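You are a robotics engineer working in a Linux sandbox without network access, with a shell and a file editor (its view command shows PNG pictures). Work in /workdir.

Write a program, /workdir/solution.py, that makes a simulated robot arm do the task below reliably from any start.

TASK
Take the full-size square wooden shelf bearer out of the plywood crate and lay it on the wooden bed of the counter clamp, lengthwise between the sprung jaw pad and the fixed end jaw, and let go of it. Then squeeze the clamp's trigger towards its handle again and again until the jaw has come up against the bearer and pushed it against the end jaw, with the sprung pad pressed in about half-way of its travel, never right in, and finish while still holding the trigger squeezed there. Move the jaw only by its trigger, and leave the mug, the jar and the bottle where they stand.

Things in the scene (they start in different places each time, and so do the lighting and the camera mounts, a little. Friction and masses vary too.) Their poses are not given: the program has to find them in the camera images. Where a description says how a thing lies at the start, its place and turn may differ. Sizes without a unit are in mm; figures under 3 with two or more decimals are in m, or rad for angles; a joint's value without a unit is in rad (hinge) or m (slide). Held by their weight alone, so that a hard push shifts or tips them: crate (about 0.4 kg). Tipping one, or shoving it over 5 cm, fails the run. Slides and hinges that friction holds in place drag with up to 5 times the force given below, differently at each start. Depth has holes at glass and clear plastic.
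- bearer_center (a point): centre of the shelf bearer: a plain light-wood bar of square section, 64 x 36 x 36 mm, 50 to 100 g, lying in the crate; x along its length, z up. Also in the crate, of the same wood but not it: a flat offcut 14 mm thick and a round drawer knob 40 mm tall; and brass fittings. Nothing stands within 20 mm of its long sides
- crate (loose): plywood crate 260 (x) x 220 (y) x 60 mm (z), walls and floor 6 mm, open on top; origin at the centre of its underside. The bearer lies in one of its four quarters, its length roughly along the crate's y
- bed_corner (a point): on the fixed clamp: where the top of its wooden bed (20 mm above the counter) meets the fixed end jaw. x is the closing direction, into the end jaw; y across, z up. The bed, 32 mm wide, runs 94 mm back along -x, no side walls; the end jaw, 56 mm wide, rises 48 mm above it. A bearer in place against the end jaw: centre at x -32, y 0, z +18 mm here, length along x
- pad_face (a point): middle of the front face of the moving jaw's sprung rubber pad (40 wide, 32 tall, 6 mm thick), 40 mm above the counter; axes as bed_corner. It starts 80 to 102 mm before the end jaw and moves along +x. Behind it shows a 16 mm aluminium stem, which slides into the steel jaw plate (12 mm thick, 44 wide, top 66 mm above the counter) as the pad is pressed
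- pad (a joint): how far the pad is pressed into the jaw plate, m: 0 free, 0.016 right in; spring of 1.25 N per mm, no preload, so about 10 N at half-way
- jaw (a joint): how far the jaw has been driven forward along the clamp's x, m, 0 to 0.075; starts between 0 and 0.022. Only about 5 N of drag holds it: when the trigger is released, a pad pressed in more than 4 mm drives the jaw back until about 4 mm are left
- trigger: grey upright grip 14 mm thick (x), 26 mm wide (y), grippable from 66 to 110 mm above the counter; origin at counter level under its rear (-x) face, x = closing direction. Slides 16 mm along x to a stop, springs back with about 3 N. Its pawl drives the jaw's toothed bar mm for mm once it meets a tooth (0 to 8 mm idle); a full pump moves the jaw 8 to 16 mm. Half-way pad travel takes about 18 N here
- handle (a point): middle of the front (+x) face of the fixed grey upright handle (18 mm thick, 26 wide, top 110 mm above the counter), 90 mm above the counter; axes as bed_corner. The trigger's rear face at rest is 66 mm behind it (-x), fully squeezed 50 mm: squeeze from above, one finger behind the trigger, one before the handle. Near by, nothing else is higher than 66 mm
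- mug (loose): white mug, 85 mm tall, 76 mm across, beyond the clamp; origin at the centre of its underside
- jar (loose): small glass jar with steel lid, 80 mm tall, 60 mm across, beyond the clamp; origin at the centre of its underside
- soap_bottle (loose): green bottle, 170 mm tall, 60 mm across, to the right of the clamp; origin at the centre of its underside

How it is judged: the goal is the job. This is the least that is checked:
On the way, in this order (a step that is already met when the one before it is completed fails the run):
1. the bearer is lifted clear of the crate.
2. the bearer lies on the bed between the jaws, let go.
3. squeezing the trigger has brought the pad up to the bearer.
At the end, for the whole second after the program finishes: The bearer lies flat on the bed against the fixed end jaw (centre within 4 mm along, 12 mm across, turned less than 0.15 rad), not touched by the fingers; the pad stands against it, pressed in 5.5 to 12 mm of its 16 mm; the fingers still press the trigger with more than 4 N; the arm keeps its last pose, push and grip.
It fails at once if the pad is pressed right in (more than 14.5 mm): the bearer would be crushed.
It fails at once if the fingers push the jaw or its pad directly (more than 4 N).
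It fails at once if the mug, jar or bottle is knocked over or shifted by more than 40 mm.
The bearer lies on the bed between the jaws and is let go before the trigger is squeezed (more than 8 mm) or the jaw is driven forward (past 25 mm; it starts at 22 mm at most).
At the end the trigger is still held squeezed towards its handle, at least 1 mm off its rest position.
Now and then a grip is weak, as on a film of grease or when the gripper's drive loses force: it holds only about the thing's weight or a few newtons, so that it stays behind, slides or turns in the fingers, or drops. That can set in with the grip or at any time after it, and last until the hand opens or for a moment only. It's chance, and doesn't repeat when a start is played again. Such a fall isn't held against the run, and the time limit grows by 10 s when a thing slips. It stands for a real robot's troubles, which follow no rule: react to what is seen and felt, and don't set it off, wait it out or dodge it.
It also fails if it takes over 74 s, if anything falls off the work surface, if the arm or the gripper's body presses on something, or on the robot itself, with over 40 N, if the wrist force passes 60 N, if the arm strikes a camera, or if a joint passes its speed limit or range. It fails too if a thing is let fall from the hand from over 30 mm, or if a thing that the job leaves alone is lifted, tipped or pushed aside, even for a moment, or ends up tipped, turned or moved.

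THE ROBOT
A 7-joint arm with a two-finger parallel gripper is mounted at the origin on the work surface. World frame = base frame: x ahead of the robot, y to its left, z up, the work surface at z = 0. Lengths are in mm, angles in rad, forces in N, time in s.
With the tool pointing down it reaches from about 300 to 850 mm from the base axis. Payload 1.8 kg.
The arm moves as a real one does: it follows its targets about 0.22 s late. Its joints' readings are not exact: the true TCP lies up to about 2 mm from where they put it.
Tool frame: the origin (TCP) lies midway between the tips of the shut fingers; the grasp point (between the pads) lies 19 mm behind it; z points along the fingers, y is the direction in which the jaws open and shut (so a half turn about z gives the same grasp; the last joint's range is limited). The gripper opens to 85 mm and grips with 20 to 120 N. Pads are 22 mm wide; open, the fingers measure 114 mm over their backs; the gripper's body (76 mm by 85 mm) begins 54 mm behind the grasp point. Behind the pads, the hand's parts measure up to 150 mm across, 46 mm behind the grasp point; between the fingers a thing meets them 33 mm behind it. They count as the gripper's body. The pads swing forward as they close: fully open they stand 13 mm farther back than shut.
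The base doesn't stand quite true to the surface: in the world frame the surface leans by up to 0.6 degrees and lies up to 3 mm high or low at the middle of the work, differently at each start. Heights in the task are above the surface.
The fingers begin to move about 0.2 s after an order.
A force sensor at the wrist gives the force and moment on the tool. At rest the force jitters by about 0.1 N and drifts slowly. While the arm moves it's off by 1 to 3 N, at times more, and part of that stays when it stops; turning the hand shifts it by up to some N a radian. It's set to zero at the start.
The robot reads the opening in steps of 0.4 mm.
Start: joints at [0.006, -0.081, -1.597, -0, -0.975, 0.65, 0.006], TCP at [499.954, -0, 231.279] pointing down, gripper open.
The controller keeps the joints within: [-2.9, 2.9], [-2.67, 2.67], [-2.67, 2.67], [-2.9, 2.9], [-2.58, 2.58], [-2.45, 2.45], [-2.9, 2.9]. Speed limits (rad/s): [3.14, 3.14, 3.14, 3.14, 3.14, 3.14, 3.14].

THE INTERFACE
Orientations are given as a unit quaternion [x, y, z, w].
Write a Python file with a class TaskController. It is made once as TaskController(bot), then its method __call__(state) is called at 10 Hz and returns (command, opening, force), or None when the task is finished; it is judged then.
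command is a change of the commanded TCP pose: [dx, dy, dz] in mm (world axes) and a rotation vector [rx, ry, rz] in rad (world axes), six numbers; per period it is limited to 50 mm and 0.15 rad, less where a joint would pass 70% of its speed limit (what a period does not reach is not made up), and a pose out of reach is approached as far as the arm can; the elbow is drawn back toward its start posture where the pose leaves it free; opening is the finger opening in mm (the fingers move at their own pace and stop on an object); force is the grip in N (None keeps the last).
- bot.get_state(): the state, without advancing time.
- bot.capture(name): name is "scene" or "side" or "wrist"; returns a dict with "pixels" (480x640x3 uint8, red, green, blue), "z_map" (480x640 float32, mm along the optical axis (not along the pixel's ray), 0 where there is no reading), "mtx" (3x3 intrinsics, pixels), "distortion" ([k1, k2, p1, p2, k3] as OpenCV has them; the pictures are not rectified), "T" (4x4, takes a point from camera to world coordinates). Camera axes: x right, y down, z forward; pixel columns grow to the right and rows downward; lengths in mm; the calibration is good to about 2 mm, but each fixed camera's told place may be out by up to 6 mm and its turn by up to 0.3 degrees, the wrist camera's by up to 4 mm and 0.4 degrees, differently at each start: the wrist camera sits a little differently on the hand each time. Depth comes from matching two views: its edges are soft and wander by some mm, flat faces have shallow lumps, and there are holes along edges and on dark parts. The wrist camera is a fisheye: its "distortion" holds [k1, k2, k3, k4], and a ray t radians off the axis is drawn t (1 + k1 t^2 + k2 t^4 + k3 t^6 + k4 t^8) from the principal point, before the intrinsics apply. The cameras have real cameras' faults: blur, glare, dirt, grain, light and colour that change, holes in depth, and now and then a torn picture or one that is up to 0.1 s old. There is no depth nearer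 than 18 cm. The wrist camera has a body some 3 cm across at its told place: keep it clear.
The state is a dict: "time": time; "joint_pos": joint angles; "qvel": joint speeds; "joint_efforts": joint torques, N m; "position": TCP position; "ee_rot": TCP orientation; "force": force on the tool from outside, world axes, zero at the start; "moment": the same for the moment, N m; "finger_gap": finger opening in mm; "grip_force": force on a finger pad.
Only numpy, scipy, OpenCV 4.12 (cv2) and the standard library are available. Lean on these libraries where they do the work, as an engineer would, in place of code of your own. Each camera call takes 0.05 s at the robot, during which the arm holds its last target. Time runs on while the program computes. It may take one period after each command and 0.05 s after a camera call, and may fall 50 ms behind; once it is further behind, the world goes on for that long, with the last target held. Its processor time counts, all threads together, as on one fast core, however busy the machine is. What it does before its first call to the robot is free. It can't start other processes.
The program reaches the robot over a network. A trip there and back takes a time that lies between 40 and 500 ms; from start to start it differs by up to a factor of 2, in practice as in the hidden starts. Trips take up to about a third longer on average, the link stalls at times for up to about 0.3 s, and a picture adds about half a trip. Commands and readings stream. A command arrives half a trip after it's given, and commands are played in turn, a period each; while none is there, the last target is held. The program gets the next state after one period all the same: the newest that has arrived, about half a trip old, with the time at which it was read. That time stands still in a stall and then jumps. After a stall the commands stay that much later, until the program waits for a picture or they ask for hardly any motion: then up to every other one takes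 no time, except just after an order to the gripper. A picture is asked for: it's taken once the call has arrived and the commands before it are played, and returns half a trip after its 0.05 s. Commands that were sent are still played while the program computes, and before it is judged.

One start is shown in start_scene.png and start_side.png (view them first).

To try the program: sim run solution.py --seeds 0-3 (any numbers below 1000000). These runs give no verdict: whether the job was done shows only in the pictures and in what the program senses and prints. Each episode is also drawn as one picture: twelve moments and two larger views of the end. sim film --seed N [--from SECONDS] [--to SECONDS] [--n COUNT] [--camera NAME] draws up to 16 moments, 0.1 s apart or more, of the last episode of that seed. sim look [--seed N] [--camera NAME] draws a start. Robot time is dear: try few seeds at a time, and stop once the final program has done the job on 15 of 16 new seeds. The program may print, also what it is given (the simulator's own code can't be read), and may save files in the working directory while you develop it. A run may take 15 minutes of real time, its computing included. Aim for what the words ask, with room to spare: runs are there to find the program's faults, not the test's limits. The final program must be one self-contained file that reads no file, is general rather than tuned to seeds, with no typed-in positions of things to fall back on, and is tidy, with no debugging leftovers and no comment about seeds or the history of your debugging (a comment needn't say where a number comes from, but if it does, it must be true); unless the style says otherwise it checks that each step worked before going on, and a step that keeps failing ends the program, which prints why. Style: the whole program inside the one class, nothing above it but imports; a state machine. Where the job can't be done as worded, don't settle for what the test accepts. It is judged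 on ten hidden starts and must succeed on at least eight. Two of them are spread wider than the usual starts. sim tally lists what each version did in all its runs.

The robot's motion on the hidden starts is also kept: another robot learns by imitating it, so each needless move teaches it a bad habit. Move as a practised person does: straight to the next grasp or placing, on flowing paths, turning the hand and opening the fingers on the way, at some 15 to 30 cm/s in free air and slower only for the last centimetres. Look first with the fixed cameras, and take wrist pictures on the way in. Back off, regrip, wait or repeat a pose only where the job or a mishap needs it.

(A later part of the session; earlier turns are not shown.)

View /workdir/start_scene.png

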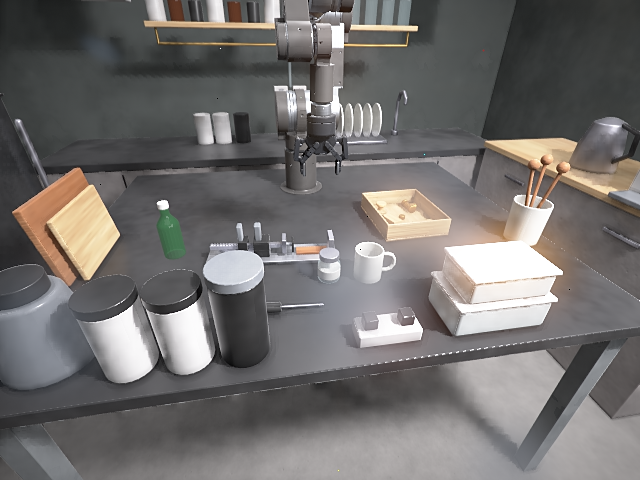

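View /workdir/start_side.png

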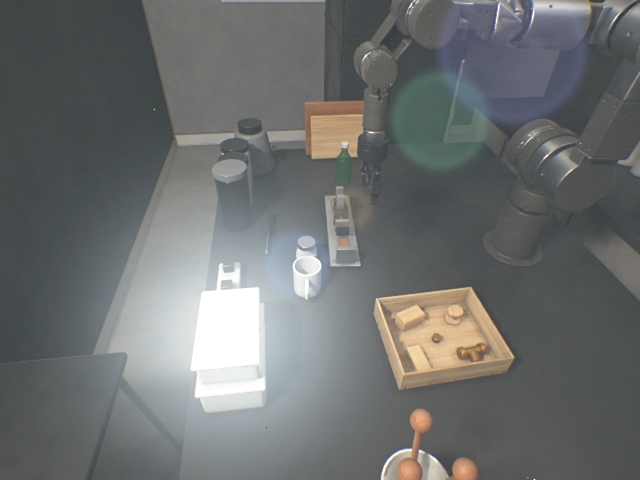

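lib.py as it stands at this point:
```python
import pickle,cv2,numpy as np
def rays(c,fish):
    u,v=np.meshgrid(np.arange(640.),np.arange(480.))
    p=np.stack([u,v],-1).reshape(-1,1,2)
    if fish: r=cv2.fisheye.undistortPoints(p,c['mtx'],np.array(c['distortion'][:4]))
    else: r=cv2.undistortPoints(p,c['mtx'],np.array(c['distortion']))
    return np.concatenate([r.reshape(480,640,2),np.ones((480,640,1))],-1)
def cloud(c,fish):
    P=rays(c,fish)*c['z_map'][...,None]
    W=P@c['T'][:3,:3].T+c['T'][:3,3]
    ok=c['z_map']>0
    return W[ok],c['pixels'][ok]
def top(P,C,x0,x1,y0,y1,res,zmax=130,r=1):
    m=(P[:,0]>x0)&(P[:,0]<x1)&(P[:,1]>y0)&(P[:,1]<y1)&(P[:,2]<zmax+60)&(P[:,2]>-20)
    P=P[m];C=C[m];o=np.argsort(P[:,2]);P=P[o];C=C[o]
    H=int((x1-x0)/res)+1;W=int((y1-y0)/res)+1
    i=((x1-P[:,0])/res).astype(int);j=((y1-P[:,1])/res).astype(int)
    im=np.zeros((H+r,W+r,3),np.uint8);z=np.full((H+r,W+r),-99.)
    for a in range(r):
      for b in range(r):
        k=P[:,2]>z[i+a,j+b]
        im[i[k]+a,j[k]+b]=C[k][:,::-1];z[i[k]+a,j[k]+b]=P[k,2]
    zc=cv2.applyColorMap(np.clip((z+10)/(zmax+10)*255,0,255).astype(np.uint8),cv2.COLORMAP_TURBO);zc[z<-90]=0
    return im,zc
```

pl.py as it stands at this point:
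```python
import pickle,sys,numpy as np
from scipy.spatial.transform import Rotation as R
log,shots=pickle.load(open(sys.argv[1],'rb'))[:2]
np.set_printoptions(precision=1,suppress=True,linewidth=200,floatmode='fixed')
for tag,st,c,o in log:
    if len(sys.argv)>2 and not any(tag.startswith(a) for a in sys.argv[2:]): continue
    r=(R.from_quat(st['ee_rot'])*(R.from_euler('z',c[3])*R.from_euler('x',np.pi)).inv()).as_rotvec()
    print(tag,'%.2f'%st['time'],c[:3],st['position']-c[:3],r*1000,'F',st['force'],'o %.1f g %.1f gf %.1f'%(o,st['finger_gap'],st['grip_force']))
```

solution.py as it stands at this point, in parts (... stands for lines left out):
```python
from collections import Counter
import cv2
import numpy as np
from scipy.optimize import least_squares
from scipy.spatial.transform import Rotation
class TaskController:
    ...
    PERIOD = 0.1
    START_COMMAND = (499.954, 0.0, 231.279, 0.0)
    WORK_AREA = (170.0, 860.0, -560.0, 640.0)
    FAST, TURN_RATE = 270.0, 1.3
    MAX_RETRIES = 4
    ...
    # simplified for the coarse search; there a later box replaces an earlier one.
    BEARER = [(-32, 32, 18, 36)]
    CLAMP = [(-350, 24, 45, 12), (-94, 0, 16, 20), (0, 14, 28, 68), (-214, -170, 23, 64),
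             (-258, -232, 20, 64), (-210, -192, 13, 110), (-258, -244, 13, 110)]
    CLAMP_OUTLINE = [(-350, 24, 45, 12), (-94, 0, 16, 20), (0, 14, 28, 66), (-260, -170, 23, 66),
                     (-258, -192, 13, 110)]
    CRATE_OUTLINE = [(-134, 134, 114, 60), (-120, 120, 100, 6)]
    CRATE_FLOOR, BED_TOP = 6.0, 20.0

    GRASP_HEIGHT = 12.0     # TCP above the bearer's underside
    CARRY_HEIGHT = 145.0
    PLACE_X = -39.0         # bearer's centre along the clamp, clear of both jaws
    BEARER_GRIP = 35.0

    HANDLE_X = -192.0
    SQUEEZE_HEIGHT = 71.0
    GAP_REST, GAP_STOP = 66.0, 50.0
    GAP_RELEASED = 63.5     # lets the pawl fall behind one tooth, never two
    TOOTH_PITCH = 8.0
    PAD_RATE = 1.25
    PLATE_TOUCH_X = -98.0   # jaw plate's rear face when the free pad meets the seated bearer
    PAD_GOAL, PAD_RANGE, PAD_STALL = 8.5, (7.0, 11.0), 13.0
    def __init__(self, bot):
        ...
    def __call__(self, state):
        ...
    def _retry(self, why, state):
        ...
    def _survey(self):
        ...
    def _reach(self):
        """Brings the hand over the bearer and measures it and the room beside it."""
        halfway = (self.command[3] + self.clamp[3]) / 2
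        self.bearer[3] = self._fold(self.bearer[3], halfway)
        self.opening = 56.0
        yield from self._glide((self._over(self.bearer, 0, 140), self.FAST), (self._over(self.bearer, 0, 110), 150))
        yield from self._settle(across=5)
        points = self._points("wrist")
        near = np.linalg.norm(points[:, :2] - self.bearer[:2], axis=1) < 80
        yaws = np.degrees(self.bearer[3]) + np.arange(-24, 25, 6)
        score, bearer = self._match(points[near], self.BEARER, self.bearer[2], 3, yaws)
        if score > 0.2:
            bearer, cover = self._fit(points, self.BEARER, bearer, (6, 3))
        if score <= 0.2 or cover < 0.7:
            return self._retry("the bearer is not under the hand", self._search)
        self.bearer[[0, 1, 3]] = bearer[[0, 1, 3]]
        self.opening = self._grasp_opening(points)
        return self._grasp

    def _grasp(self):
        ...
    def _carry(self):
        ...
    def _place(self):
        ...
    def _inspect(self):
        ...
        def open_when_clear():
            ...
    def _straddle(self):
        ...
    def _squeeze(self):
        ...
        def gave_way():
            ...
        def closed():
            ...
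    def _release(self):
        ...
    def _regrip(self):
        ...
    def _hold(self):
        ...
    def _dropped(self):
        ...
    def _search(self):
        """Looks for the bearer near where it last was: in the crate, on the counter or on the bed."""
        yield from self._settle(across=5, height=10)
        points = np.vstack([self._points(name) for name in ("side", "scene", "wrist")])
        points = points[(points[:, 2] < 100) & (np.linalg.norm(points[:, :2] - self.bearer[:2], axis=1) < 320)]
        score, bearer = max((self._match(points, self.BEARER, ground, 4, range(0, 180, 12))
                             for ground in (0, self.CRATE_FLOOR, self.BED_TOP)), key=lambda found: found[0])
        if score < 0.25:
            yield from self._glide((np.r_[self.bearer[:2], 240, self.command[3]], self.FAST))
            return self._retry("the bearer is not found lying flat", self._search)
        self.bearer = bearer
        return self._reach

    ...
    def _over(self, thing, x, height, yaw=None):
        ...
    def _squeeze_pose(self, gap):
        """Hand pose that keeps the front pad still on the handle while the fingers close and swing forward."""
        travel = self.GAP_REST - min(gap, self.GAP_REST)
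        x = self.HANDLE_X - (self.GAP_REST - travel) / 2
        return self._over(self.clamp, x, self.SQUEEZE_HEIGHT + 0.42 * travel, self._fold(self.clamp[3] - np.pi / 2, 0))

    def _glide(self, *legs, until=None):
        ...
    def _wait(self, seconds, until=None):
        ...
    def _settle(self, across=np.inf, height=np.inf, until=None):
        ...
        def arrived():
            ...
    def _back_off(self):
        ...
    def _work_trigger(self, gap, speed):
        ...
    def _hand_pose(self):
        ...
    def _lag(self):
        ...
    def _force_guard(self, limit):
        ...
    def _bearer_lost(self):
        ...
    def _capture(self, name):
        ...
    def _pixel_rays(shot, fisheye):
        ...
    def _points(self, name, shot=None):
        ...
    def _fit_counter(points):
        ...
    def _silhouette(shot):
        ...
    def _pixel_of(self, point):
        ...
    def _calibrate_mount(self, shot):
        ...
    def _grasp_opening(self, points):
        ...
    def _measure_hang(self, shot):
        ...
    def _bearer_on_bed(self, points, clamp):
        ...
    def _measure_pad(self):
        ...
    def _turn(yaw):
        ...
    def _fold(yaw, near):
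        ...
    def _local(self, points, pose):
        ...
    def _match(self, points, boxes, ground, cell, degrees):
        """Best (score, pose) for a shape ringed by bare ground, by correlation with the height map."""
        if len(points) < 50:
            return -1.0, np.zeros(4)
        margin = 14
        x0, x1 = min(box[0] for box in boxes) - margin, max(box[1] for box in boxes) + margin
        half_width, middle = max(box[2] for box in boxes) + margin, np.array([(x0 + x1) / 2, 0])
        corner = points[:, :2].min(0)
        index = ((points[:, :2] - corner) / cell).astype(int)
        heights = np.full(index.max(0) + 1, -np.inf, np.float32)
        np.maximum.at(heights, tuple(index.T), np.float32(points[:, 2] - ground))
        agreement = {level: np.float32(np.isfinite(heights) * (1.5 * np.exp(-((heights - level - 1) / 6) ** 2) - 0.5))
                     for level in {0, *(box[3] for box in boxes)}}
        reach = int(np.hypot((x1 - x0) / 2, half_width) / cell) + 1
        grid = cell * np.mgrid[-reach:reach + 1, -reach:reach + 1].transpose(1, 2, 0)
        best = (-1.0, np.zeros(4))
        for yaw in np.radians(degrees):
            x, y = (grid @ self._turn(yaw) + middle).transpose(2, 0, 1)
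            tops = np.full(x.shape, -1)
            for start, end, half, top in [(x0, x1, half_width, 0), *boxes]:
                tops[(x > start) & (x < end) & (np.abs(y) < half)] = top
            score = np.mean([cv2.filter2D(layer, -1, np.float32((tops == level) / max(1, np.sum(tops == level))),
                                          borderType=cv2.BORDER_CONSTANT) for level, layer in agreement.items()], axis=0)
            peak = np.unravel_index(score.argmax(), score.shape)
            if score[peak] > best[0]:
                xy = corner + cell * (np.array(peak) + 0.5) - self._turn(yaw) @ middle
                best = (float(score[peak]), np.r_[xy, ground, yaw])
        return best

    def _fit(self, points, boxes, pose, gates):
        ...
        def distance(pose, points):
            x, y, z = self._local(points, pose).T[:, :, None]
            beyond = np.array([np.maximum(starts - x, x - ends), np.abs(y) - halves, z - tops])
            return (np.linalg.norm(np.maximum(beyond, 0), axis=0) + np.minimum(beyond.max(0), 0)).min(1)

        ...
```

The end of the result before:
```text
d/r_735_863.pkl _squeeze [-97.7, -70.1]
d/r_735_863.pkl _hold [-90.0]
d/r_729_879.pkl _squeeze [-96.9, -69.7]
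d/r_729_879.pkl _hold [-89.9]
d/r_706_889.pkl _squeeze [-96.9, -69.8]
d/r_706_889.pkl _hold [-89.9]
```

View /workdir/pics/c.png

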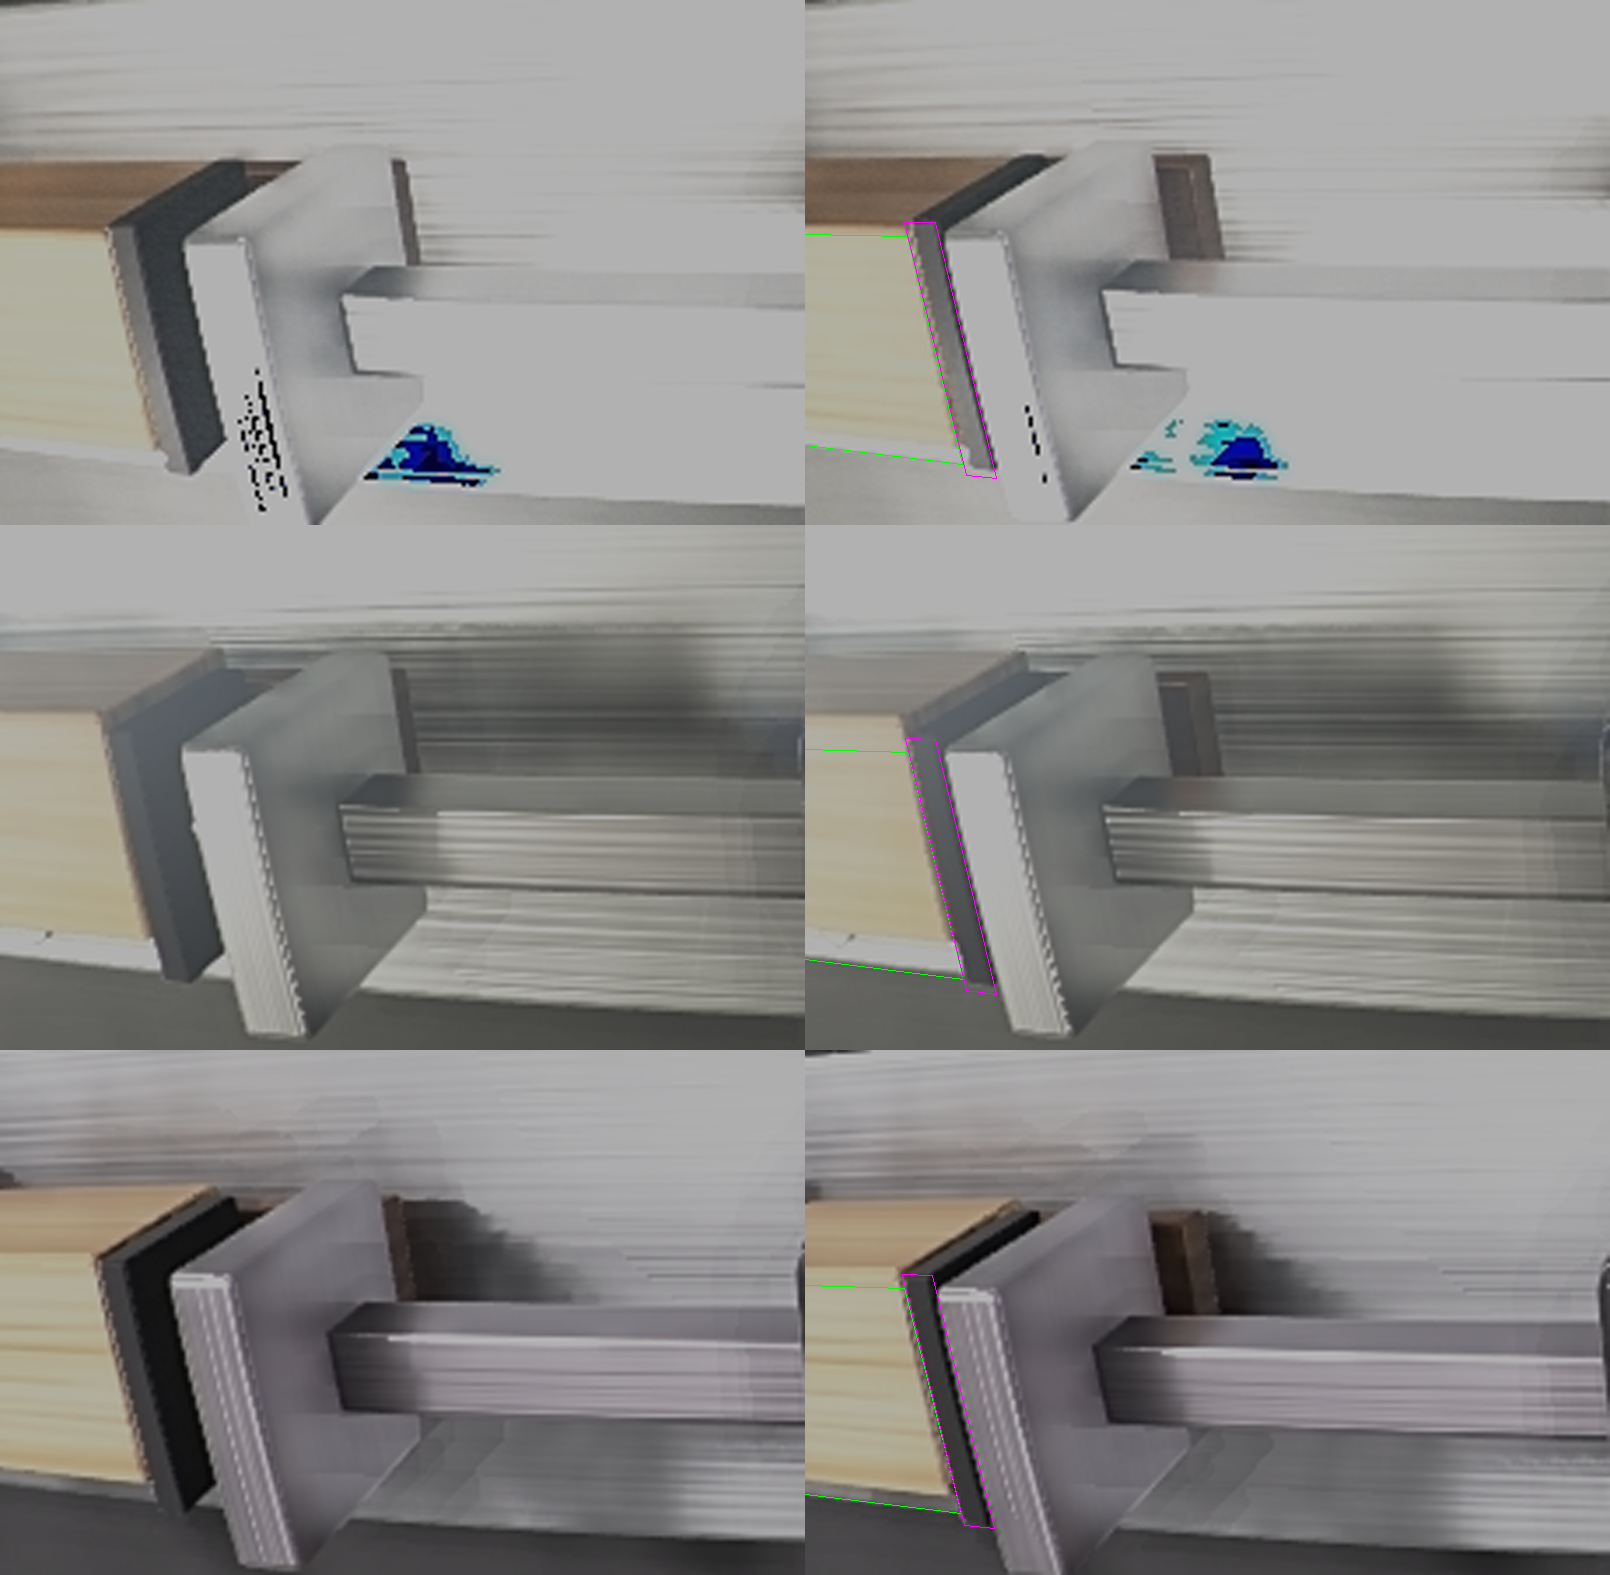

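```bash
cd /workdir; cat > t2.py <<'E'
from lib import *
import sys,glob
from solution import TaskController as T
np.set_printoptions(suppress=True,precision=2)
rows=[]
for f in sorted(glob.glob('d/r_*')):
    log,shots,c,pl,mount,sh=pickle.load(open(f,'rb'))
    class B:
        def capture(s,n): return s.s
    b=B();t=T(b);t.counter_plane=pl;t.mount=mount;t.mount_shift=sh
    s=[s for s in shots if s[1]=='_carry'][0]; b.s=s[3]; P=t._points('wrist')
    print(f,sh[0,3])
    for gates in ((12,6,3),(8,4,2)):
      for shr in (0,1.5):
        o=[]
        for d in ((0,0),(6,0),(-6,0),(0,6),(0,-6)):
            p=t._fit(P,[(a,b_,w-shr,z) for a,b_,w,z in t.CLAMP],c+[*d,0,0],gates)[0]; o.append(t._local(p[None,:3],c)[0,:2])
        print(' ',gates,shr,np.array(o).T.round(1).tolist())
    Q=t._local(P,c); m=(Q[:,2]>64)&(Q[:,2]<72)&(abs(Q[:,0]-7)<14)&(abs(Q[:,1])<40); print('  jaw top',np.percentile(Q[m,:2],[2,98],axis=0).T.tolist())
    rows.append(top(Q,np.zeros((len(Q),3),np.uint8),-120,60,-70,70,.4,r=4)[1])
cv2.imwrite('pics/c.png',np.hstack(rows))
E
python3 t2.py
```

View /workdir/pics/c.png

```text
d/r_706_889.pkl -0.22554382944817153
  (12, 6, 3) 0 [[-1.0, -1.0, -1.0, -1.1, -1.1], [0.3, -1.7, 0.3, 0.1, 0.1]]
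  (12, 6, 3) 1.5 [[-1.0, -1.0, -1.0, -1.0, -1.0], [-0.6, -0.6, -0.6, -0.6, -0.6]]
  (8, 4, 2) 0 [[-1.0, -1.1, -1.0, -1.0, -1.0], [0.3, -1.7, 0.3, 0.3, 0.3]]
  (8, 4, 2) 1.5 [[-1.1, -1.1, -1.1, -1.1, -1.1], [-0.4, -0.4, -0.4, -0.4, -0.4]]
  jaw top [[0.8483311011699195, 13.854956234060122], [-24.904884831648186, 25.091161144111506]]
d/r_729_879.pkl 0.031316986692567994
  (12, 6, 3) 0 [[-2.9, -2.9, -2.9, -2.9, -2.9], [-6.1, -6.2, -6.1, -6.1, -6.1]]
  (12, 6, 3) 1.5 [[-2.9, -2.9, -2.9, -2.9, -2.9], [-4.5, -4.5, -4.5, -4.5, -4.5]]
  (8, 4, 2) 0 [[-2.9, -2.9, -2.9, -2.9, -2.9], [-6.1, -6.1, -6.1, -6.1, -6.1]]
  (8, 4, 2) 1.5 [[-2.9, -2.9, -2.9, -2.9, -2.9], [-4.5, -4.5, -4.5, -4.5, -4.5]]
  jaw top [[-0.811337263412993, 12.140422045266162], [-29.87953608282339, 21.303599971042484]]
d/r_735_863.pkl -1.583993626631715
  (12, 6, 3) 0 [[-3.3, -3.3, -3.3, -3.3, -3.3], [-3.3, -3.3, -3.2, -3.3, -3.3]]
  (12, 6, 3) 1.5 [[-3.3, -3.3, -3.3, -3.3, -3.3], [-2.1, -2.2, -2.1, -2.1, -2.1]]
  (8, 4, 2) 0 [[-3.4, -3.4, -3.4, -3.4, -3.4], [-3.3, -3.3, -3.3, -3.3, -3.3]]
  (8, 4, 2) 1.5 [[-3.3, -3.3, -3.3, -3.3, -3.3], [-2.1, -2.2, -2.2, -2.1, -2.1]]
  jaw top [[-1.4492638896745031, 11.51516624413102], [-27.245322220581603, 22.42543174458676]]
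d/r_740_882.pkl 2.9457592161834363
  (12, 6, 3) 0 [[-2.7, -2.7, -2.7, -2.7, -2.7], [-2.3, -2.3, -2.3, -2.3, -2.3]]
  (12, 6, 3) 1.5 [[-2.7, -2.7, -2.7, -2.7, -2.7], [-2.9, -2.9, -2.9, -3.0, -2.9]]
  (8, 4, 2) 0 [[-2.7, -2.7, -2.7, -2.7, -2.7], [-2.3, -3.2, -2.3, -2.3, -2.3]]
  (8, 4, 2) 1.5 [[-2.7, -2.7, -2.7, -2.7, -2.7], [-2.8, -2.8, -2.9, -2.9, -2.9]]
  jaw top [[-0.6499068927257623, 12.319600399473387], [-28.522267788954853, 21.670492817703295]]
d/r_754_855.pkl -0.21295617646403464
  (12, 6, 3) 0 [[-0.1, -0.1, 0.4, -0.1, -0.1], [-1.6, -1.6, 0.0, -1.3, -1.6]]
  (12, 6, 3) 1.5 [[-0.1, -0.1, -0.1, -0.1, -0.1], [-0.3, -0.3, -0.2, -0.3, -0.3]]
  (8, 4, 2) 0 [[-0.1, -0.1, 0.4, -0.1, -0.1], [-1.6, -1.6, 0.0, -1.5, -1.6]]
  (8, 4, 2) 1.5 [[-0.1, -0.1, -0.1, -0.1, -0.1], [-0.3, -0.3, -0.2, -0.3, -0.3]]
  jaw top [[1.4293597990139637, 14.893721814413947], [-25.55974356304674, 24.111606706092036]]
```

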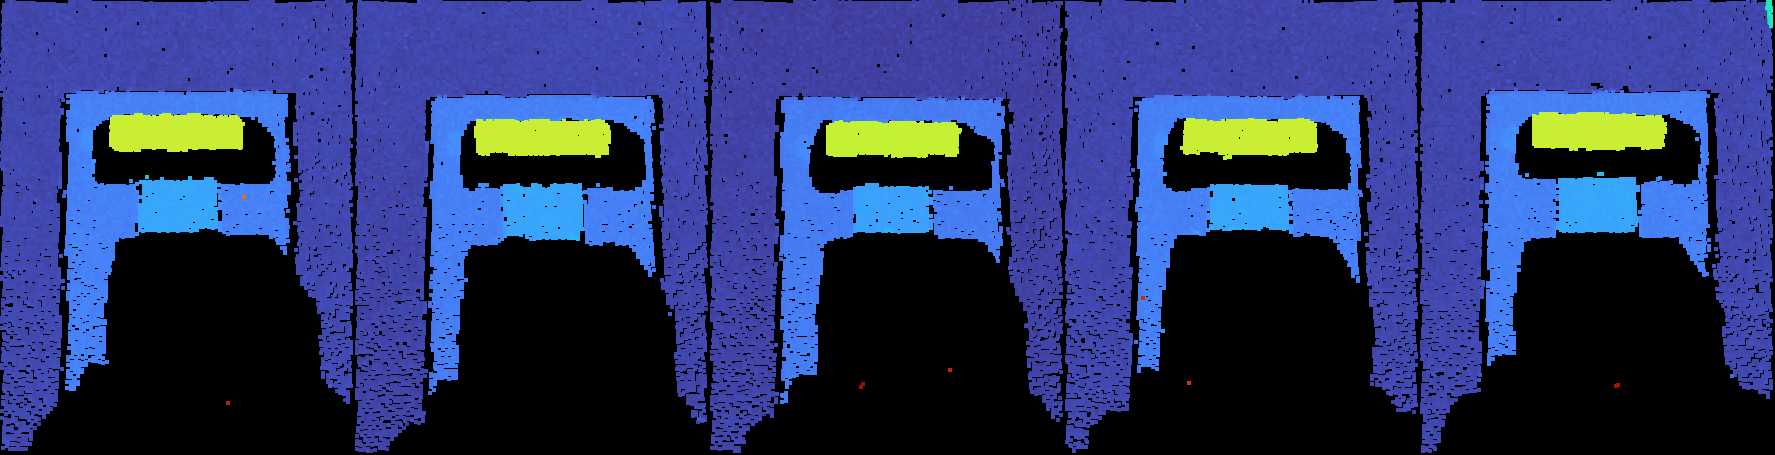

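```bash
cd /workdir; cat > edlib.py <<'E'
s=open('solution.py').read()
def cut(a,b,new):
    global s
    i=s.index(a); j=s.index(b,i); s=s[:i]+new+s[j:]
def rep(a,b):
    global s
    assert s.count(a)==1,a
    s=s.replace(a,b)
def save(): open('solution.py','w').write(s)
E
cat > ed.py <<'E'
from edlib import *
rep("np.abs(y) - halves, z - tops","np.abs(y) - halves + self.EDGE_LOSS, z - tops")
rep("    CRATE_FLOOR, BED_TOP = 6.0, 20.0\n","    CRATE_FLOOR, BED_TOP = 6.0, 20.0\n    EDGE_LOSS = 1.2         # how much of an edge the depth picture rounds off\n")
rep('0.42 * travel','0.38 * travel')
rep("self.bearer[[0, 1, 3]] = bearer[[0, 1, 3]]","self.bearer = bearer")
cut("        agreement = {","        reach = int(","""        misses = {0: np.maximum(heights, 0), **{box[3]: heights - box[3] - 1 for box in boxes}}
        agreement = {level: np.float32(np.isfinite(heights) * (1.5 * np.exp(-(miss / 6) ** 2) - 0.5))
                     for level, miss in misses.items()}
""")
rep("ringed by bare ground","with nothing standing round it")
save()
E
python3 ed.py
cat > inj.py <<'E'

def inject(s,st,r):
    # which fault depends on the start
    name=s.state.__name__
    if not hasattr(s,'cnt'): s.cnt=Counter(); s.kind={735:'drop_early',740:'drop_mid',729:'trig_short',706:'trig_long',754:'drop_late'}[int(s.shots[0][3]['T'][0,3])]; print('KIND',s.kind)
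    s.cnt[name]+=1; n=s.cnt[name]; c,o,f=r
    if name=='_carry':
        a={'drop_early':4,'drop_mid':11,'drop_late':19}.get(s.kind)
        if a and a<=n<a+2: o=41
    if name=='_squeeze' and s.kind.startswith('trig') and s.pad is not None and s.pad>0:
        s.cnt['last']+=1; k=s.cnt['last']
        if 7<=k<(10 if s.kind=='trig_short' else 22): o=70
    return c,o,f
TaskController.inject=inject
E
cat solution.py devtail.py inj.py > dev.py; sim run dev.py --seeds 0-4
```

```text
seed 0: ran (24.72 s, 0.53 s of it while the program computed)
  peaks (forces smoothed over 0.04 s; joint_speed as a share of its limit): {'wrist_N': 21.91, 'joint_speed': 0.33}
  printed:
      match 0.37 [485.44  98.16   0.     1.33]
      match 0.33 [390.   372.     0.     0.61]
      match 0.62 [366.52 295.79   6.     0.42]
      fit 0.70 [485.977  96.449   0.039   1.284]
    0.0 _reach
    KIND drop_early
      match 0.71 [363.06 297.59   6.     0.52]
      fit 1.06 [362.398 296.069   3.808   0.477]
    2.9 _grasp
    4.8 _carry
    5.7 _dropped
    6.2 s: the bearer slipped from the fingers, trying again.
      match 0.25 [276.   109.96   0.     0.  ]
      match 0.76 [360.   313.96   6.     0.84]
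      match 0.41 [432.   261.96  20.     0.42]
    6.2 _reach
      match 0.70 [359.63 313.55   6.     0.84]
      fit 1.03 [359.069 312.566   3.694   0.828]
    7.7 _grasp
    9.6 _carry
      fit 0.21 [486.102  93.245  -0.658   1.289]
      hang (0.0, 0.0) shift -1.6 open 56.0
    11.9 _place
    14.6 _inspect
      fit 0.61 [486.041  96.691   0.275   1.288]
      fit 1.17 [-38.221  -0.39   20.031  -0.01 ]
    16.9 _straddle
      pad -7.13 gap 50.3 cmd 50.0 gf 15.1 lim 50 handle -193.3 F [-0.8  1.2 19.8]
      pad 0.71 gap 50.3 cmd 50.0 gf 16.0 lim 50 handle -193.4 F [ 0.8  0.8 14. ]
      pad 7.7 gap 50.7 cmd 50.2 gf 24.0 lim 31 handle -193.4 F [-0.8 -1.2 18. ]
    22.7 _hold
    Done: pad in 7.7 mm, trigger held with 24 N.
    23.2 None
       grasp F [-4. -2. -1.] [0. 1. 1.]
       place F [-6. -1. -1.] [ 0.  1. 22.]
       squeeze F [-4. -5. -2.] [ 0.  0. 31.]
    d/r_735_863.pkl
seed 1: ran (27.1 s, 0.54 s of it while the program computed)
  peaks (forces smoothed over 0.04 s; joint_speed as a share of its limit): {'wrist_N': 24.83, 'joint_speed': 0.44}
  printed:
      match 0.39 [571.63  -8.92   0.     1.88]
      match 0.30 [422.   348.05   0.     0.17]
      match 0.56 [482.75 333.17   6.     1.68]
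      fit 0.71 [582.534 -14.269   0.168   1.842]
    0.0 _reach
    KIND drop_mid
      match 0.82 [485.37 333.36   6.     1.68]
      fit 1.03 [485.675 331.723   5.563   1.705]
    2.8 _grasp
    4.7 _carry
    6.3 _dropped
    6.8 s: the bearer slipped from the fingers, trying again.
      match 0.64 [518.22  78.25   0.     2.72]
      match 0.41 [518.22  78.25   6.     2.72]
      match 0.42 [554.22 294.25  20.     1.88]
    6.8 _reach
      match 0.81 [521.    77.91   0.     2.72]
      fit 1.05 [522.215  76.199   0.123   2.678]
    8.7 _grasp
    10.5 _carry
      fit 0.20 [584.329 -16.64    0.375   1.847]
      hang (0.0, 0.0) shift 2.9 open 56.0
    12.5 _place
    14.9 _inspect
      fit 0.62 [581.437 -14.742   0.749   1.848]
      fit 1.12 [-38.542  -1.161  20.024  -0.016]
    17.2 _straddle
      pad -23.13 gap 50.3 cmd 50.0 gf 16.8 lim 50 handle -192.8 F [  6.2   3.9 -10.2]
      pad -15.37 gap 50.3 cmd 50.0 gf 18.1 lim 50 handle -192.8 F [  4.4   5.3 -16.4]
      pad -7.03 gap 50.3 cmd 50.0 gf 19.2 lim 50 handle -192.8 F [ 3.4  7.8 -4.9]
      pad 1.06 gap 50.7 cmd 50.0 gf 18.8 lim 50 handle -192.7 F [  4.8   8.5 -13.8]
      pad 7.9 gap 51.4 cmd 50.6 gf 24.0 lim 30 handle -192.7 F [  2.8   4.8 -12.8]
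    25.2 _hold
    Done: pad in 7.9 mm, trigger held with 22 N.
    25.6 None
       grasp F [-6. -0. -2.] [0. 2. 2.]
       place F [-1. -1. -1.] [ 1.  1. 11.]
       squeeze F [ -1.  -3. -14.] [6. 9. 6.]
    d/r_740_882.pkl
seed 2: ran (24.97 s, 0.46 s of it while the program computed)
  peaks (forces smoothed over 0.04 s; joint_speed as a share of its limit): {'wrist_N': 22.86, 'joint_speed': 0.56}
  printed:
      match 0.43 [629.44  34.29   0.     1.33]
      match 0.30 [574.01 348.13   0.     0.  ]
      match 0.57 [510.51 301.64   6.     0.  ]
      fit 0.72 [625.491  29.053   0.097   1.331]
    0.0 _reach
    KIND trig_short
      match 0.73 [507.04 298.98   6.    -0.31]
      fit 1.03 [506.398 298.469   7.107  -0.254]
    2.7 _grasp
    4.6 _carry
      fit 0.20 [628.727  25.837   0.277   1.325]
      hang (0.0, 0.0) shift 0.0 open 56.0
    7.1 _place
    10.1 _inspect
      fit 0.60 [625.686  29.421  -0.356   1.33 ]
      fit 1.12 [-38.688  -2.567  20.005   0.007]
    12.4 _straddle
      pad -14.3 gap 50.3 cmd 50.0 gf 18.7 lim 50 handle -191.7 F [-1.4  8.8 13.5]
      pad -6.81 gap 50.3 cmd 50.0 gf 18.6 lim 50 handle -191.7 F [ 1.   8.5 14. ]
      pad 1.4 gap 50.3 cmd 50.0 gf 21.4 lim 50 handle -191.8 F [-1.3 12.3 17.3]
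    19.9 s: the grip on the trigger gives way, trying again.
    19.9 _regrip
      pad 8.32 gap 73.9 cmd 74.0 gf 0.0 lim 35 handle -184.8 F [0.7 0.4 0.9]
      pad 8.49 gap 64.1 cmd 63.5 gf 6.2 lim 35 handle -191.7 F [0.4 8.4 0.7]
    21.5 _hold
      pad 8.43 gap 62.3 cmd 62.0 gf 7.0 lim 35 handle -191.7 F [0.1 8.3 4.4]
      pad 8.46 gap 60.9 cmd 60.5 gf 7.8 lim 35 handle -191.6 F [-0.9 10.3  6.7]
    Done: pad in 8.5 mm, trigger held with 6 N.
    23.5 None
       grasp F [-1. -1. -0.] [1. 1. 2.]
       place F [-4. -1. -1.] [ 0.  0. 20.]
       squeeze F [-2. -2. -4.] [ 3. 17. 24.]
    d/r_729_879.pkl
seed 3: ran (28.97 s, 0.46 s of it while the program computed)
  peaks (forces smoothed over 0.04 s; joint_speed as a share of its limit): {'wrist_N': 21.86, 'joint_speed': 0.52}
  printed:
      match 0.44 [576.31 -49.06   0.     1.61]
      match 0.38 [574.   244.04   0.     2.88]
      match 0.76 [509.87 208.09   6.     2.65]
      fit 0.62 [575.288 -49.274  -0.01    1.622]
    0.0 _reach
    KIND trig_long
      match 0.81 [510.07 210.79   6.    -0.49]
      fit 1.03 [508.96  210.72    5.388  -0.533]
    2.5 _grasp
    4.4 _carry
      fit 0.21 [574.917 -50.567   0.441   1.617]
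      hang (0.0, 0.0) shift -0.2 open 56.0
    7.5 _place
    10.6 _inspect
      fit 0.61 [574.875 -49.345   1.048   1.624]
      fit 1.17 [-39.113  -1.179  20.039  -0.008]
    13.0 _straddle
      pad -22.74 gap 50.3 cmd 50.0 gf 8.8 lim 50 handle -192.9 F [ 0.3 -3.4 -2.7]
      pad -14.96 gap 50.0 cmd 50.0 gf 7.8 lim 50 handle -193.1 F [ -2.   -5.  -16.4]
      pad -6.98 gap 50.0 cmd 50.0 gf 9.2 lim 50 handle -193.2 F [ 2.  -2.5 -8.4]
      pad 1.15 gap 50.0 cmd 50.0 gf 9.2 lim 50 handle -193.1 F [ -3.3  -6.  -15.4]
    21.7 s: the grip on the trigger gives way, trying again.
    21.7 _regrip
      pad 4.34 gap 73.9 cmd 74.0 gf 0.4 lim 24 handle -183.7 F [ 0.  -1.1  0.4]
      pad 4.85 gap 62.3 cmd 61.8 gf 17.0 lim 24 handle -193.0 F [-0.9  3.4  6.9]
    24.6 s: the grip on the trigger gives way, trying again.
      pad 4.56 gap 73.9 cmd 74.0 gf 1.2 lim 24 handle -184.4 F [-1.6 -2.   1.3]
      pad 4.56 gap 62.3 cmd 62.1 gf 16.3 lim 24 handle -193.1 F [-1.6  2.6  7.6]
      pad 8.49 gap 58.4 cmd 58.1 gf 19.8 lim 24 handle -193.1 F [ -1.4  -1.8 -11.4]
    26.9 _hold
    Done: pad in 8.5 mm, trigger held with 18 N.
    27.4 None
       grasp F [-1. -1. -1.] [0. 0. 1.]
       place F [-5. -1. -0.] [ 1.  1. 22.]
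       squeeze F [ -3.  -8. -14.] [ 2.  3. 10.]
    d/r_706_889.pkl
seed 4: ran (29.09 s, 0.45 s of it while the program computed)
  peaks (forces smoothed over 0.04 s; joint_speed as a share of its limit): {'wrist_N': 19.34, 'joint_speed': 0.35}
  printed:
      match 0.44 [629.44 -13.82   0.     1.33]
      match 0.33 [438.01 300.02   0.     3.05]
      match 0.65 [369.35 256.01   6.     2.23]
      fit 0.67 [624.586 -17.413  -0.042   1.328]
    0.0 _reach
    KIND drop_late
      match 0.80 [368.96 258.2    6.     2.23]
      fit 1.05 [368.332 256.949   5.153   2.164]
    3.1 _grasp
    5.0 _carry
    7.4 _dropped
    7.9 s: the bearer slipped from the fingers, trying again.
    7.9 _search
      match 0.75 [482.13   7.96   0.     1.26]
      match 0.37 [482.13   7.96   6.     1.26]
      match 0.40 [526.13 167.96  20.     0.  ]
    8.0 _reach
      match 0.81 [478.83  10.56   0.     1.26]
      fit 1.05 [478.423   7.619  -0.144   1.206]
    9.7 _grasp
    11.6 _carry
      fit 0.19 [625.449 -17.68    0.233   1.329]
      hang (0.0, 20.0) shift -0.2 open 56.0
    13.4 _place
    17.8 _inspect
      fit 0.62 [626.485 -17.944   0.545   1.326]
      fit 1.16 [-38.543  -0.46   20.006   0.002]
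    20.1 _straddle
      pad -14.83 gap 50.3 cmd 50.0 gf 15.9 lim 50 handle -192.5 F [1.4 8.3 1. ]
      pad -7.34 gap 50.3 cmd 50.0 gf 16.0 lim 50 handle -192.6 F [-2.7  9.7 16.9]
      pad 0.9 gap 50.3 cmd 50.0 gf 17.1 lim 50 handle -192.5 F [-1.6  8.9  7.3]
      pad 8.1 gap 51.0 cmd 50.4 gf 25.7 lim 29 handle -192.7 F [-1.6 10.5 11.2]
    27.2 _hold
    Done: pad in 8.1 mm, trigger held with 23 N.
    27.6 None
       grasp F [-3. -4. -0.] [1. 0. 2.]
       place F [-3. -1. -1.] [ 1.  1. 15.]
       squeeze F [-2. -2. -8.] [ 3. 14. 13.]
    d/r_754_855.pkl
seed 0 drawn, picture: /workdir/pics/film_16_0.png
seed 1 drawn, picture: /workdir/pics/film_16_1.png
seed 2 drawn, picture: /workdir/pics/film_16_2.png
seed 3 drawn, picture: /workdir/pics/film_16_3.png
seed 4 drawn, picture: /workdir/pics/film_16_4.png
5 run
```

```bash
cd /workdir; cat > t3.py <<'E'
from lib import *
import sys,glob
from solution import TaskController as T
np.set_printoptions(suppress=True,precision=2)
ims=[]
for f in sorted(glob.glob('d/r_*')):
    log,shots,c,pl,mount,sh=pickle.load(open(f,'rb'))
    class B:
        def capture(s,n): return s.s
    b=B();t=T(b);t.counter_plane=pl;t.mount=mount;t.mount_shift=sh
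    s=[s for s in shots if s[1]=='_carry'][-1]; b.s=s[3]; shot=t._capture('wrist')
    L=[l for l in log if l[0]=='place']
    zc=min(l[1]['position'][2] for l in L)
    row,col,_=t._pixel_of((0,0,0))
    hid=t._silhouette(shot)[:,col-20:col+20].mean(1)>.5
    ends=[row-hid[row::-1].argmin(),row+hid[row:].argmin()]
    rays=t.rays['wrist'][ends,col]@mount[:3,:3].T;n=np.c_[rays[:,2],-rays[:,0]];co=np.array([(32,12),(-32,-24)])
    print(f,'contact',(zc-t._over(c,-39,32)[2]).round(1),c[2].round(1),ends,np.linalg.solve(n,(n*(mount[[0,2],3]-co)).sum(1)))
    im=shot['pixels'][...,::-1].copy(); im[shot['z_map']==0,2]=160; ims.append(im[180:,200:480])
cv2.imwrite('pics/c.png',np.hstack(ims))
E
python3 t3.py; python3 pl.py d/r_706_889.pkl place | tail -22
```

View /workdir/pics/c.png

```text
d/r_706_889.pkl contact -4.6 -0.0 [np.int64(227), np.int64(419)] [0.54 1.36]
d/r_729_879.pkl contact -5.2 0.1 [np.int64(229), np.int64(421)] [ 0.97 -0.41]
d/r_735_863.pkl contact -0.1 0.0 [np.int64(227), np.int64(419)] [1.06 0.7 ]
d/r_740_882.pkl contact 1.1 0.2 [np.int64(228), np.int64(420)] [0.81 0.52]
d/r_754_855.pkl contact 1.0 -0.0 [np.int64(229), np.int64(320)] [-48.72 171.54]
place 8.38 [576.9 -89.5  46.7] [-0.5  0.3 40.9] [ 0.1  2.0 -0.1] F [-2.5 -0.9 -0.3] o 0.0 g 35.9 gf 13.2
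place 8.47 [576.9 -89.5  40.6] [-0.4  0.1 36.4] [ 0.0  1.8 -0.1] F [-2.0 -0.2 -0.6] o 0.0 g 35.9 gf 13.2
place 8.57 [576.9 -89.5  37.9] [-0.0 -0.0 27.9] [-0.2  0.7 -0.0] F [-1.6 -0.2 -0.7] o 0.0 g 35.9 gf 13.2
place 8.68 [576.9 -89.5  37.4] [ 0.0 -0.1 18.8] [-0.2  0.5  0.0] F [-2.1 -0.0 -0.5] o 0.0 g 35.9 gf 13.2
place 8.78 [576.9 -89.5  37.2] [-0.2 -0.0 10.8] [-0.1  1.0  0.0] F [-2.7  0.3 -1.3] o 0.0 g 35.9 gf 13.2
place 8.88 [576.9 -89.5  36.5] [-0.3 -0.0  6.0] [-0.1  1.1  0.0] F [-2.7 -0.5 -1.4] o 0.0 g 35.9 gf 13.2
place 8.97 [576.9 -89.5  35.4] [-0.1 -0.1  4.3] [-0.2  0.4  0.0] F [-1.8 -0.3 -1.1] o 0.0 g 35.9 gf 13.2
place 9.07 [576.9 -89.5  34.1] [ 0.3 -0.1  4.6] [-0.4 -0.6  0.1] F [-2.2  0.2 -1.0] o 0.0 g 35.9 gf 13.2
place 9.18 [576.9 -89.5  32.8] [ 0.5 -0.1  5.0] [-0.4 -1.0  0.1] F [-2.3 -0.2 -0.7] o 0.0 g 35.9 gf 13.2
place 9.27 [576.9 -89.5  31.5] [ 0.4 -0.1  5.4] [-0.4 -0.9  0.1] F [-2.6 -0.0 -0.9] o 0.0 g 35.9 gf 13.2
place 9.38 [576.9 -89.5  30.2] [ 0.2 -0.1  5.3] [-0.4 -0.5  0.1] F [-2.8 -0.0 -0.8] o 0.0 g 35.9 gf 13.2
place 9.47 [576.9 -89.5  28.9] [ 0.1 -0.1  5.3] [-0.3 -0.2  0.1] F [-2.5 -0.4 -0.8] o 0.0 g 35.9 gf 13.2
place 9.57 [576.9 -89.5  27.6] [ 0.0 -0.1  5.4] [-0.3 -0.1  0.1] F [-2.3 -0.5 -0.4] o 0.0 g 35.9 gf 13.2
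place 9.67 [576.9 -89.5  26.3] [ 0.1 -0.1  5.8] [-0.3  0.1  0.1] F [-3.0 -0.2  1.4] o 0.0 g 35.9 gf 13.3
place 9.77 [576.9 -89.5  25.0] [ 0.2 -0.1  5.8] [-0.4 -0.4  0.1] F [-2.7 -0.1  1.5] o 0.0 g 35.9 gf 13.3
place 9.88 [576.9 -89.5  23.7] [ 0.2 -0.1  5.5] [-0.4 -0.5  0.1] F [-2.8 -0.3  1.0] o 0.0 g 35.9 gf 13.2
place 9.97 [576.9 -89.5  22.4] [ 0.2 -0.1  5.6] [-0.4 -0.5  0.1] F [-2.5 -0.5  0.8] o 0.0 g 35.9 gf 13.3
place 10.07 [576.9 -89.5  21.1] [ 0.3 -0.1  5.7] [-0.4 -0.4  0.0] F [-3.2  0.8  0.4] o 0.0 g 35.6 gf 35.0
place 10.18 [576.9 -89.5  27.3] [ 0.9 -0.3 -0.5] [-0.7 -1.5  0.1] F [-4.3 -0.1 10.4] o 54.0 g 35.6 gf 36.3
place 10.27 [576.9 -89.5  27.3] [ 0.9 -0.3 -0.5] [-0.6 -0.8  0.1] F [-5.8  0.2 15.9] o 54.0 g 35.6 gf 37.1
place 10.38 [576.9 -89.5  27.3] [ 1.0 -0.3 -0.5] [-0.5 -0.1  0.1] F [-7.3  0.6 21.5] o 54.0 g 35.6 gf 37.8
place 10.47 [576.9 -89.5  27.3] [ 0.9 -0.3 -0.5] [-0.5 -0.2  0.1] F [-7.4  0.6 21.2] o 54.0 g 35.6 gf 37.8
```

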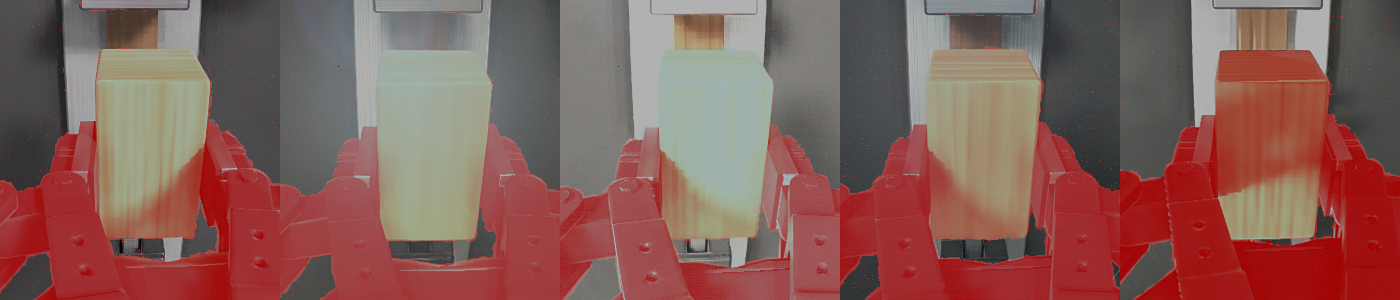

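```bash
cd /workdir; cat > t4.py <<'E'
import pickle,glob,sys
for f in sys.argv[1:] or sorted(glob.glob('d/r_*')):
    log=pickle.load(open(f,'rb'))[0]
    print(f); last=None
    for l in log:
        if l[0] in('carry','place'):
            if l[0]!=last: print('  |',l[0],'%.1f'%l[1]['time'],end=': ')
            print('%.0f'%l[1]['grip_force'],end=' ')
        last=l[0]
    print()
E
python3 t4.py; python3 pl.py d/r_729_879.pkl place | tail -14;python3 pl.py d/r_735_863.pkl grasp | tail -20
```

```text
d/r_706_889.pkl
  | carry 4.4: 36 37 37 37 36 36 36 37 37 37 36 36 36 36 14 13 13 13 13 13 13 13 13 13 13 13 13 13 13 13 13   | place 7.5: 13 13 13 13 13 13 13 13 13 13 13 13 13 13 13 13 13 13 13 13 13 13 13 13 35 36 37 38 38 
d/r_729_879.pkl
  | carry 4.6: 36 36 21 14 14 14 14 14 14 14 14 14 14 14 14 14 14 14 14 14 14 14 14 14 14   | place 7.1: 14 14 14 14 14 14 14 14 14 14 14 14 14 14 14 14 14 14 14 14 15 15 16 17 17 37 38 38 38 
d/r_735_863.pkl
  | carry 4.8: 36 37 37 37 36 36 13 0 0   | carry 9.6: 36 37 37 37 36 36 36 36 36 36 36 36 37 36 37 37 37 37 37 37 37 37 37   | place 11.9: 37 37 37 37 37 37 37 37 37 37 37 37 37 37 37 37 37 37 37 37 37 38 39 39 13 
d/r_740_882.pkl
  | carry 4.7: 39 37 37 37 37 37 37 37 37 37 37 37 37 0 0 0   | carry 10.5: 38 38 38 37 37 37 37 37 37 37 37 37 37 37 37 37 37 37 37 37   | place 12.5: 37 37 37 37 37 37 37 37 37 37 37 37 37 37 37 37 37 37 37 38 38 38 
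d/r_754_855.pkl
  | carry 5.0: 36 36 37 37 36 36 36 36 36 36 36 36 36 36 36 36 36 36 36 36 36 0 0 0   | carry 11.6: 36 37 37 37 36 36 36 36 36 36 36 36 36 36 36 36 36 36 36   | place 13.4: 36 36 36 36 36 36 36 36 36 36 36 36 36 36 36 36 36 36 36 36 36 36 36 36 36 36 36 36 36 36 36 36 36 36 36 36 36 36 37 38 38 38 
place 8.72 [619.5 -12.0  33.1] [ 0.5 -0.1  5.0] [-0.4 -1.1  0.1] F [-0.0  2.2 -1.3] o 0.0 g 35.9 gf 14.2
place 8.83 [619.5 -12.0  31.8] [ 0.3 -0.1  5.1] [-0.4 -0.8  0.1] F [-0.6  1.9 -0.7] o 0.0 g 35.9 gf 14.2
place 8.93 [619.5 -12.0  30.5] [ 0.2 -0.1  5.1] [-0.4 -0.4  0.1] F [-0.4  2.4 -1.0] o 0.0 g 35.9 gf 14.2
place 9.03 [619.5 -12.0  29.2] [ 0.1 -0.1  5.0] [-0.4 -0.2  0.1] F [-0.7  2.4 -1.0] o 0.0 g 35.9 gf 14.2
place 9.13 [619.5 -12.0  27.9] [ 0.0 -0.1  5.0] [-0.4 -0.1  0.1] F [-0.4  2.0 -1.2] o 0.0 g 35.9 gf 14.2
place 9.23 [619.5 -12.0  26.6] [ 0.0 -0.1  5.3] [-0.4  0.2  0.1] F [-1.0  2.4  1.2] o 0.0 g 35.9 gf 14.6
place 9.33 [619.5 -12.0  25.3] [ 0.3 -0.1  5.5] [-0.4 -0.6  0.2] F [-0.7  2.3  1.3] o 0.0 g 35.9 gf 15.1
place 9.43 [619.5 -12.0  24.0] [ 0.3 -0.1  5.3] [-0.4 -0.7  0.2] F [-0.3  2.8  1.7] o 0.0 g 35.9 gf 15.9
place 9.53 [619.5 -12.0  22.7] [ 0.3 -0.1  5.2] [-0.4 -0.7  0.2] F [-0.5  2.1  1.4] o 0.0 g 35.9 gf 16.7
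place 9.62 [619.5 -12.0  21.4] [ 0.3 -0.1  5.4] [-0.4 -0.7  0.2] F [-0.6  2.2  1.3] o 0.0 g 35.9 gf 17.4
place 9.73 [619.5 -12.0  27.0] [ 0.9 -0.2 -0.5] [-0.5 -1.6  0.2] F [-1.6  2.1  7.2] o 54.0 g 35.6 gf 36.9
place 9.83 [619.5 -12.0  27.0] [ 0.9 -0.2 -0.5] [-0.6 -1.0  0.2] F [-2.9  2.3 14.2] o 54.0 g 35.6 gf 37.7
place 9.93 [619.5 -12.0  27.0] [ 0.9 -0.2 -0.5] [-0.6 -0.5  0.2] F [-4.1  2.3 17.9] o 54.0 g 35.6 gf 38.2
place 10.03 [619.5 -12.0  27.0] [ 0.9 -0.2 -0.5] [-0.6 -0.4  0.2] F [-4.4  2.4 18.9] o 54.0 g 35.6 gf 38.3
grasp 4.48 [362.4 296.1  25.1] [0.1 0.1 1.6] [ 0.0 -0.1 -0.1] F [-3.8  0.1 -0.3] o 0.0 g 56.0 gf 0.0
grasp 4.58 [362.4 296.1  25.1] [0.3 0.2 1.0] [ 0.4 -0.6  0.0] F [-3.6 -0.0 -0.1] o 0.0 g 55.6 gf 0.0
grasp 4.68 [362.4 296.1  25.1] [0.3 0.2 0.6] [ 0.4 -0.6  0.0] F [-4.0 -0.3  0.2] o 0.0 g 41.5 gf 0.0
grasp 7.72 [360.0 313.9 122.7] [ 2.1  0.5 16.1] [  4.2  -4.6 -15.7] F [-5.6 -0.2  0.4] o 56.0 g 56.0 gf 0.0
grasp 8.01 [359.8 313.7 114.2] [ 0.5  0.3 13.2] [ 0.4 -0.4  0.2] F [-6.3 -1.5  0.1] o 56.0 g 56.0 gf 0.0
grasp 8.11 [359.6 313.4 100.1] [ 0.7  0.7 26.6] [ 0.5 -0.5  3.2] F [-6.2 -1.4  0.3] o 56.0 g 56.0 gf 0.0
grasp 8.21 [359.4 313.0  83.5] [ 1.1  1.3 41.6] [ 1.0 -1.1  5.8] F [-6.8 -1.0  0.8] o 56.0 g 56.0 gf 0.0
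grasp 8.31 [359.2 312.8  68.7] [ 1.4  1.7 51.8] [ 1.5 -1.7  7.7] F [-6.3 -1.7  0.6] o 56.0 g 56.0 gf 0.0
grasp 8.41 [359.1 312.6  56.6] [ 1.3  1.7 54.5] [ 1.2 -1.4  8.7] F [-6.3 -1.6  1.0] o 56.0 g 56.0 gf 0.0
grasp 8.51 [359.1 312.6  46.7] [ 0.7  1.1 50.8] [ 0.1 -0.1  6.6] F [-6.6  0.1  0.3] o 56.0 g 56.0 gf 0.0
grasp 8.61 [359.1 312.6  37.9] [-0.1  0.4 44.8] [-1.1  1.3  4.5] F [-6.3 -2.4 -1.1] o 56.0 g 56.0 gf 0.0
grasp 8.71 [359.1 312.6  30.7] [-0.4  0.2 38.4] [-1.4  1.7  2.9] F [-6.2 -2.3  0.9] o 56.0 g 56.0 gf 0.0
grasp 8.81 [359.1 312.6  26.6] [-0.3  0.2 31.0] [-1.0  1.2  1.8] F [-5.9 -1.2 -0.7] o 56.0 g 56.0 gf 0.0
grasp 8.90 [359.1 312.6  25.2] [-0.2  0.3 23.2] [-0.5  0.6  1.3] F [-6.1 -1.8 -0.2] o 56.0 g 56.0 gf 0.0
grasp 9.00 [359.1 312.6  25.2] [-0.2  0.3 14.5] [-0.3  0.4  1.0] F [-6.3 -1.9  0.5] o 56.0 g 56.0 gf 0.0
grasp 9.11 [359.1 312.6  25.2] [-0.3  0.2  7.3] [-0.5  0.7  0.9] F [-6.7 -1.5 -0.1] o 0.0 g 56.0 gf 0.0
grasp 9.21 [359.1 312.6  25.2] [-0.3  0.2  3.3] [-0.5  0.5  0.8] F [-6.6 -1.9 -0.5] o 0.0 g 56.0 gf 0.0
grasp 9.31 [359.1 312.6  25.2] [-0.1  0.4  1.6] [ 0.0 -0.0  0.8] F [-6.2 -1.6 -0.0] o 0.0 g 56.0 gf 0.0
grasp 9.41 [359.1 312.6  25.2] [0.1 0.5 1.0] [ 0.4 -0.5  0.8] F [-6.3 -1.2  0.3] o 0.0 g 55.6 gf 0.0
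grasp 9.45 [359.1 312.6  25.2] [0.1 0.5 0.8] [ 0.5 -0.6  0.8] F [-6.1 -1.2  0.0] o 0.0 g 50.0 gf 0.0
```

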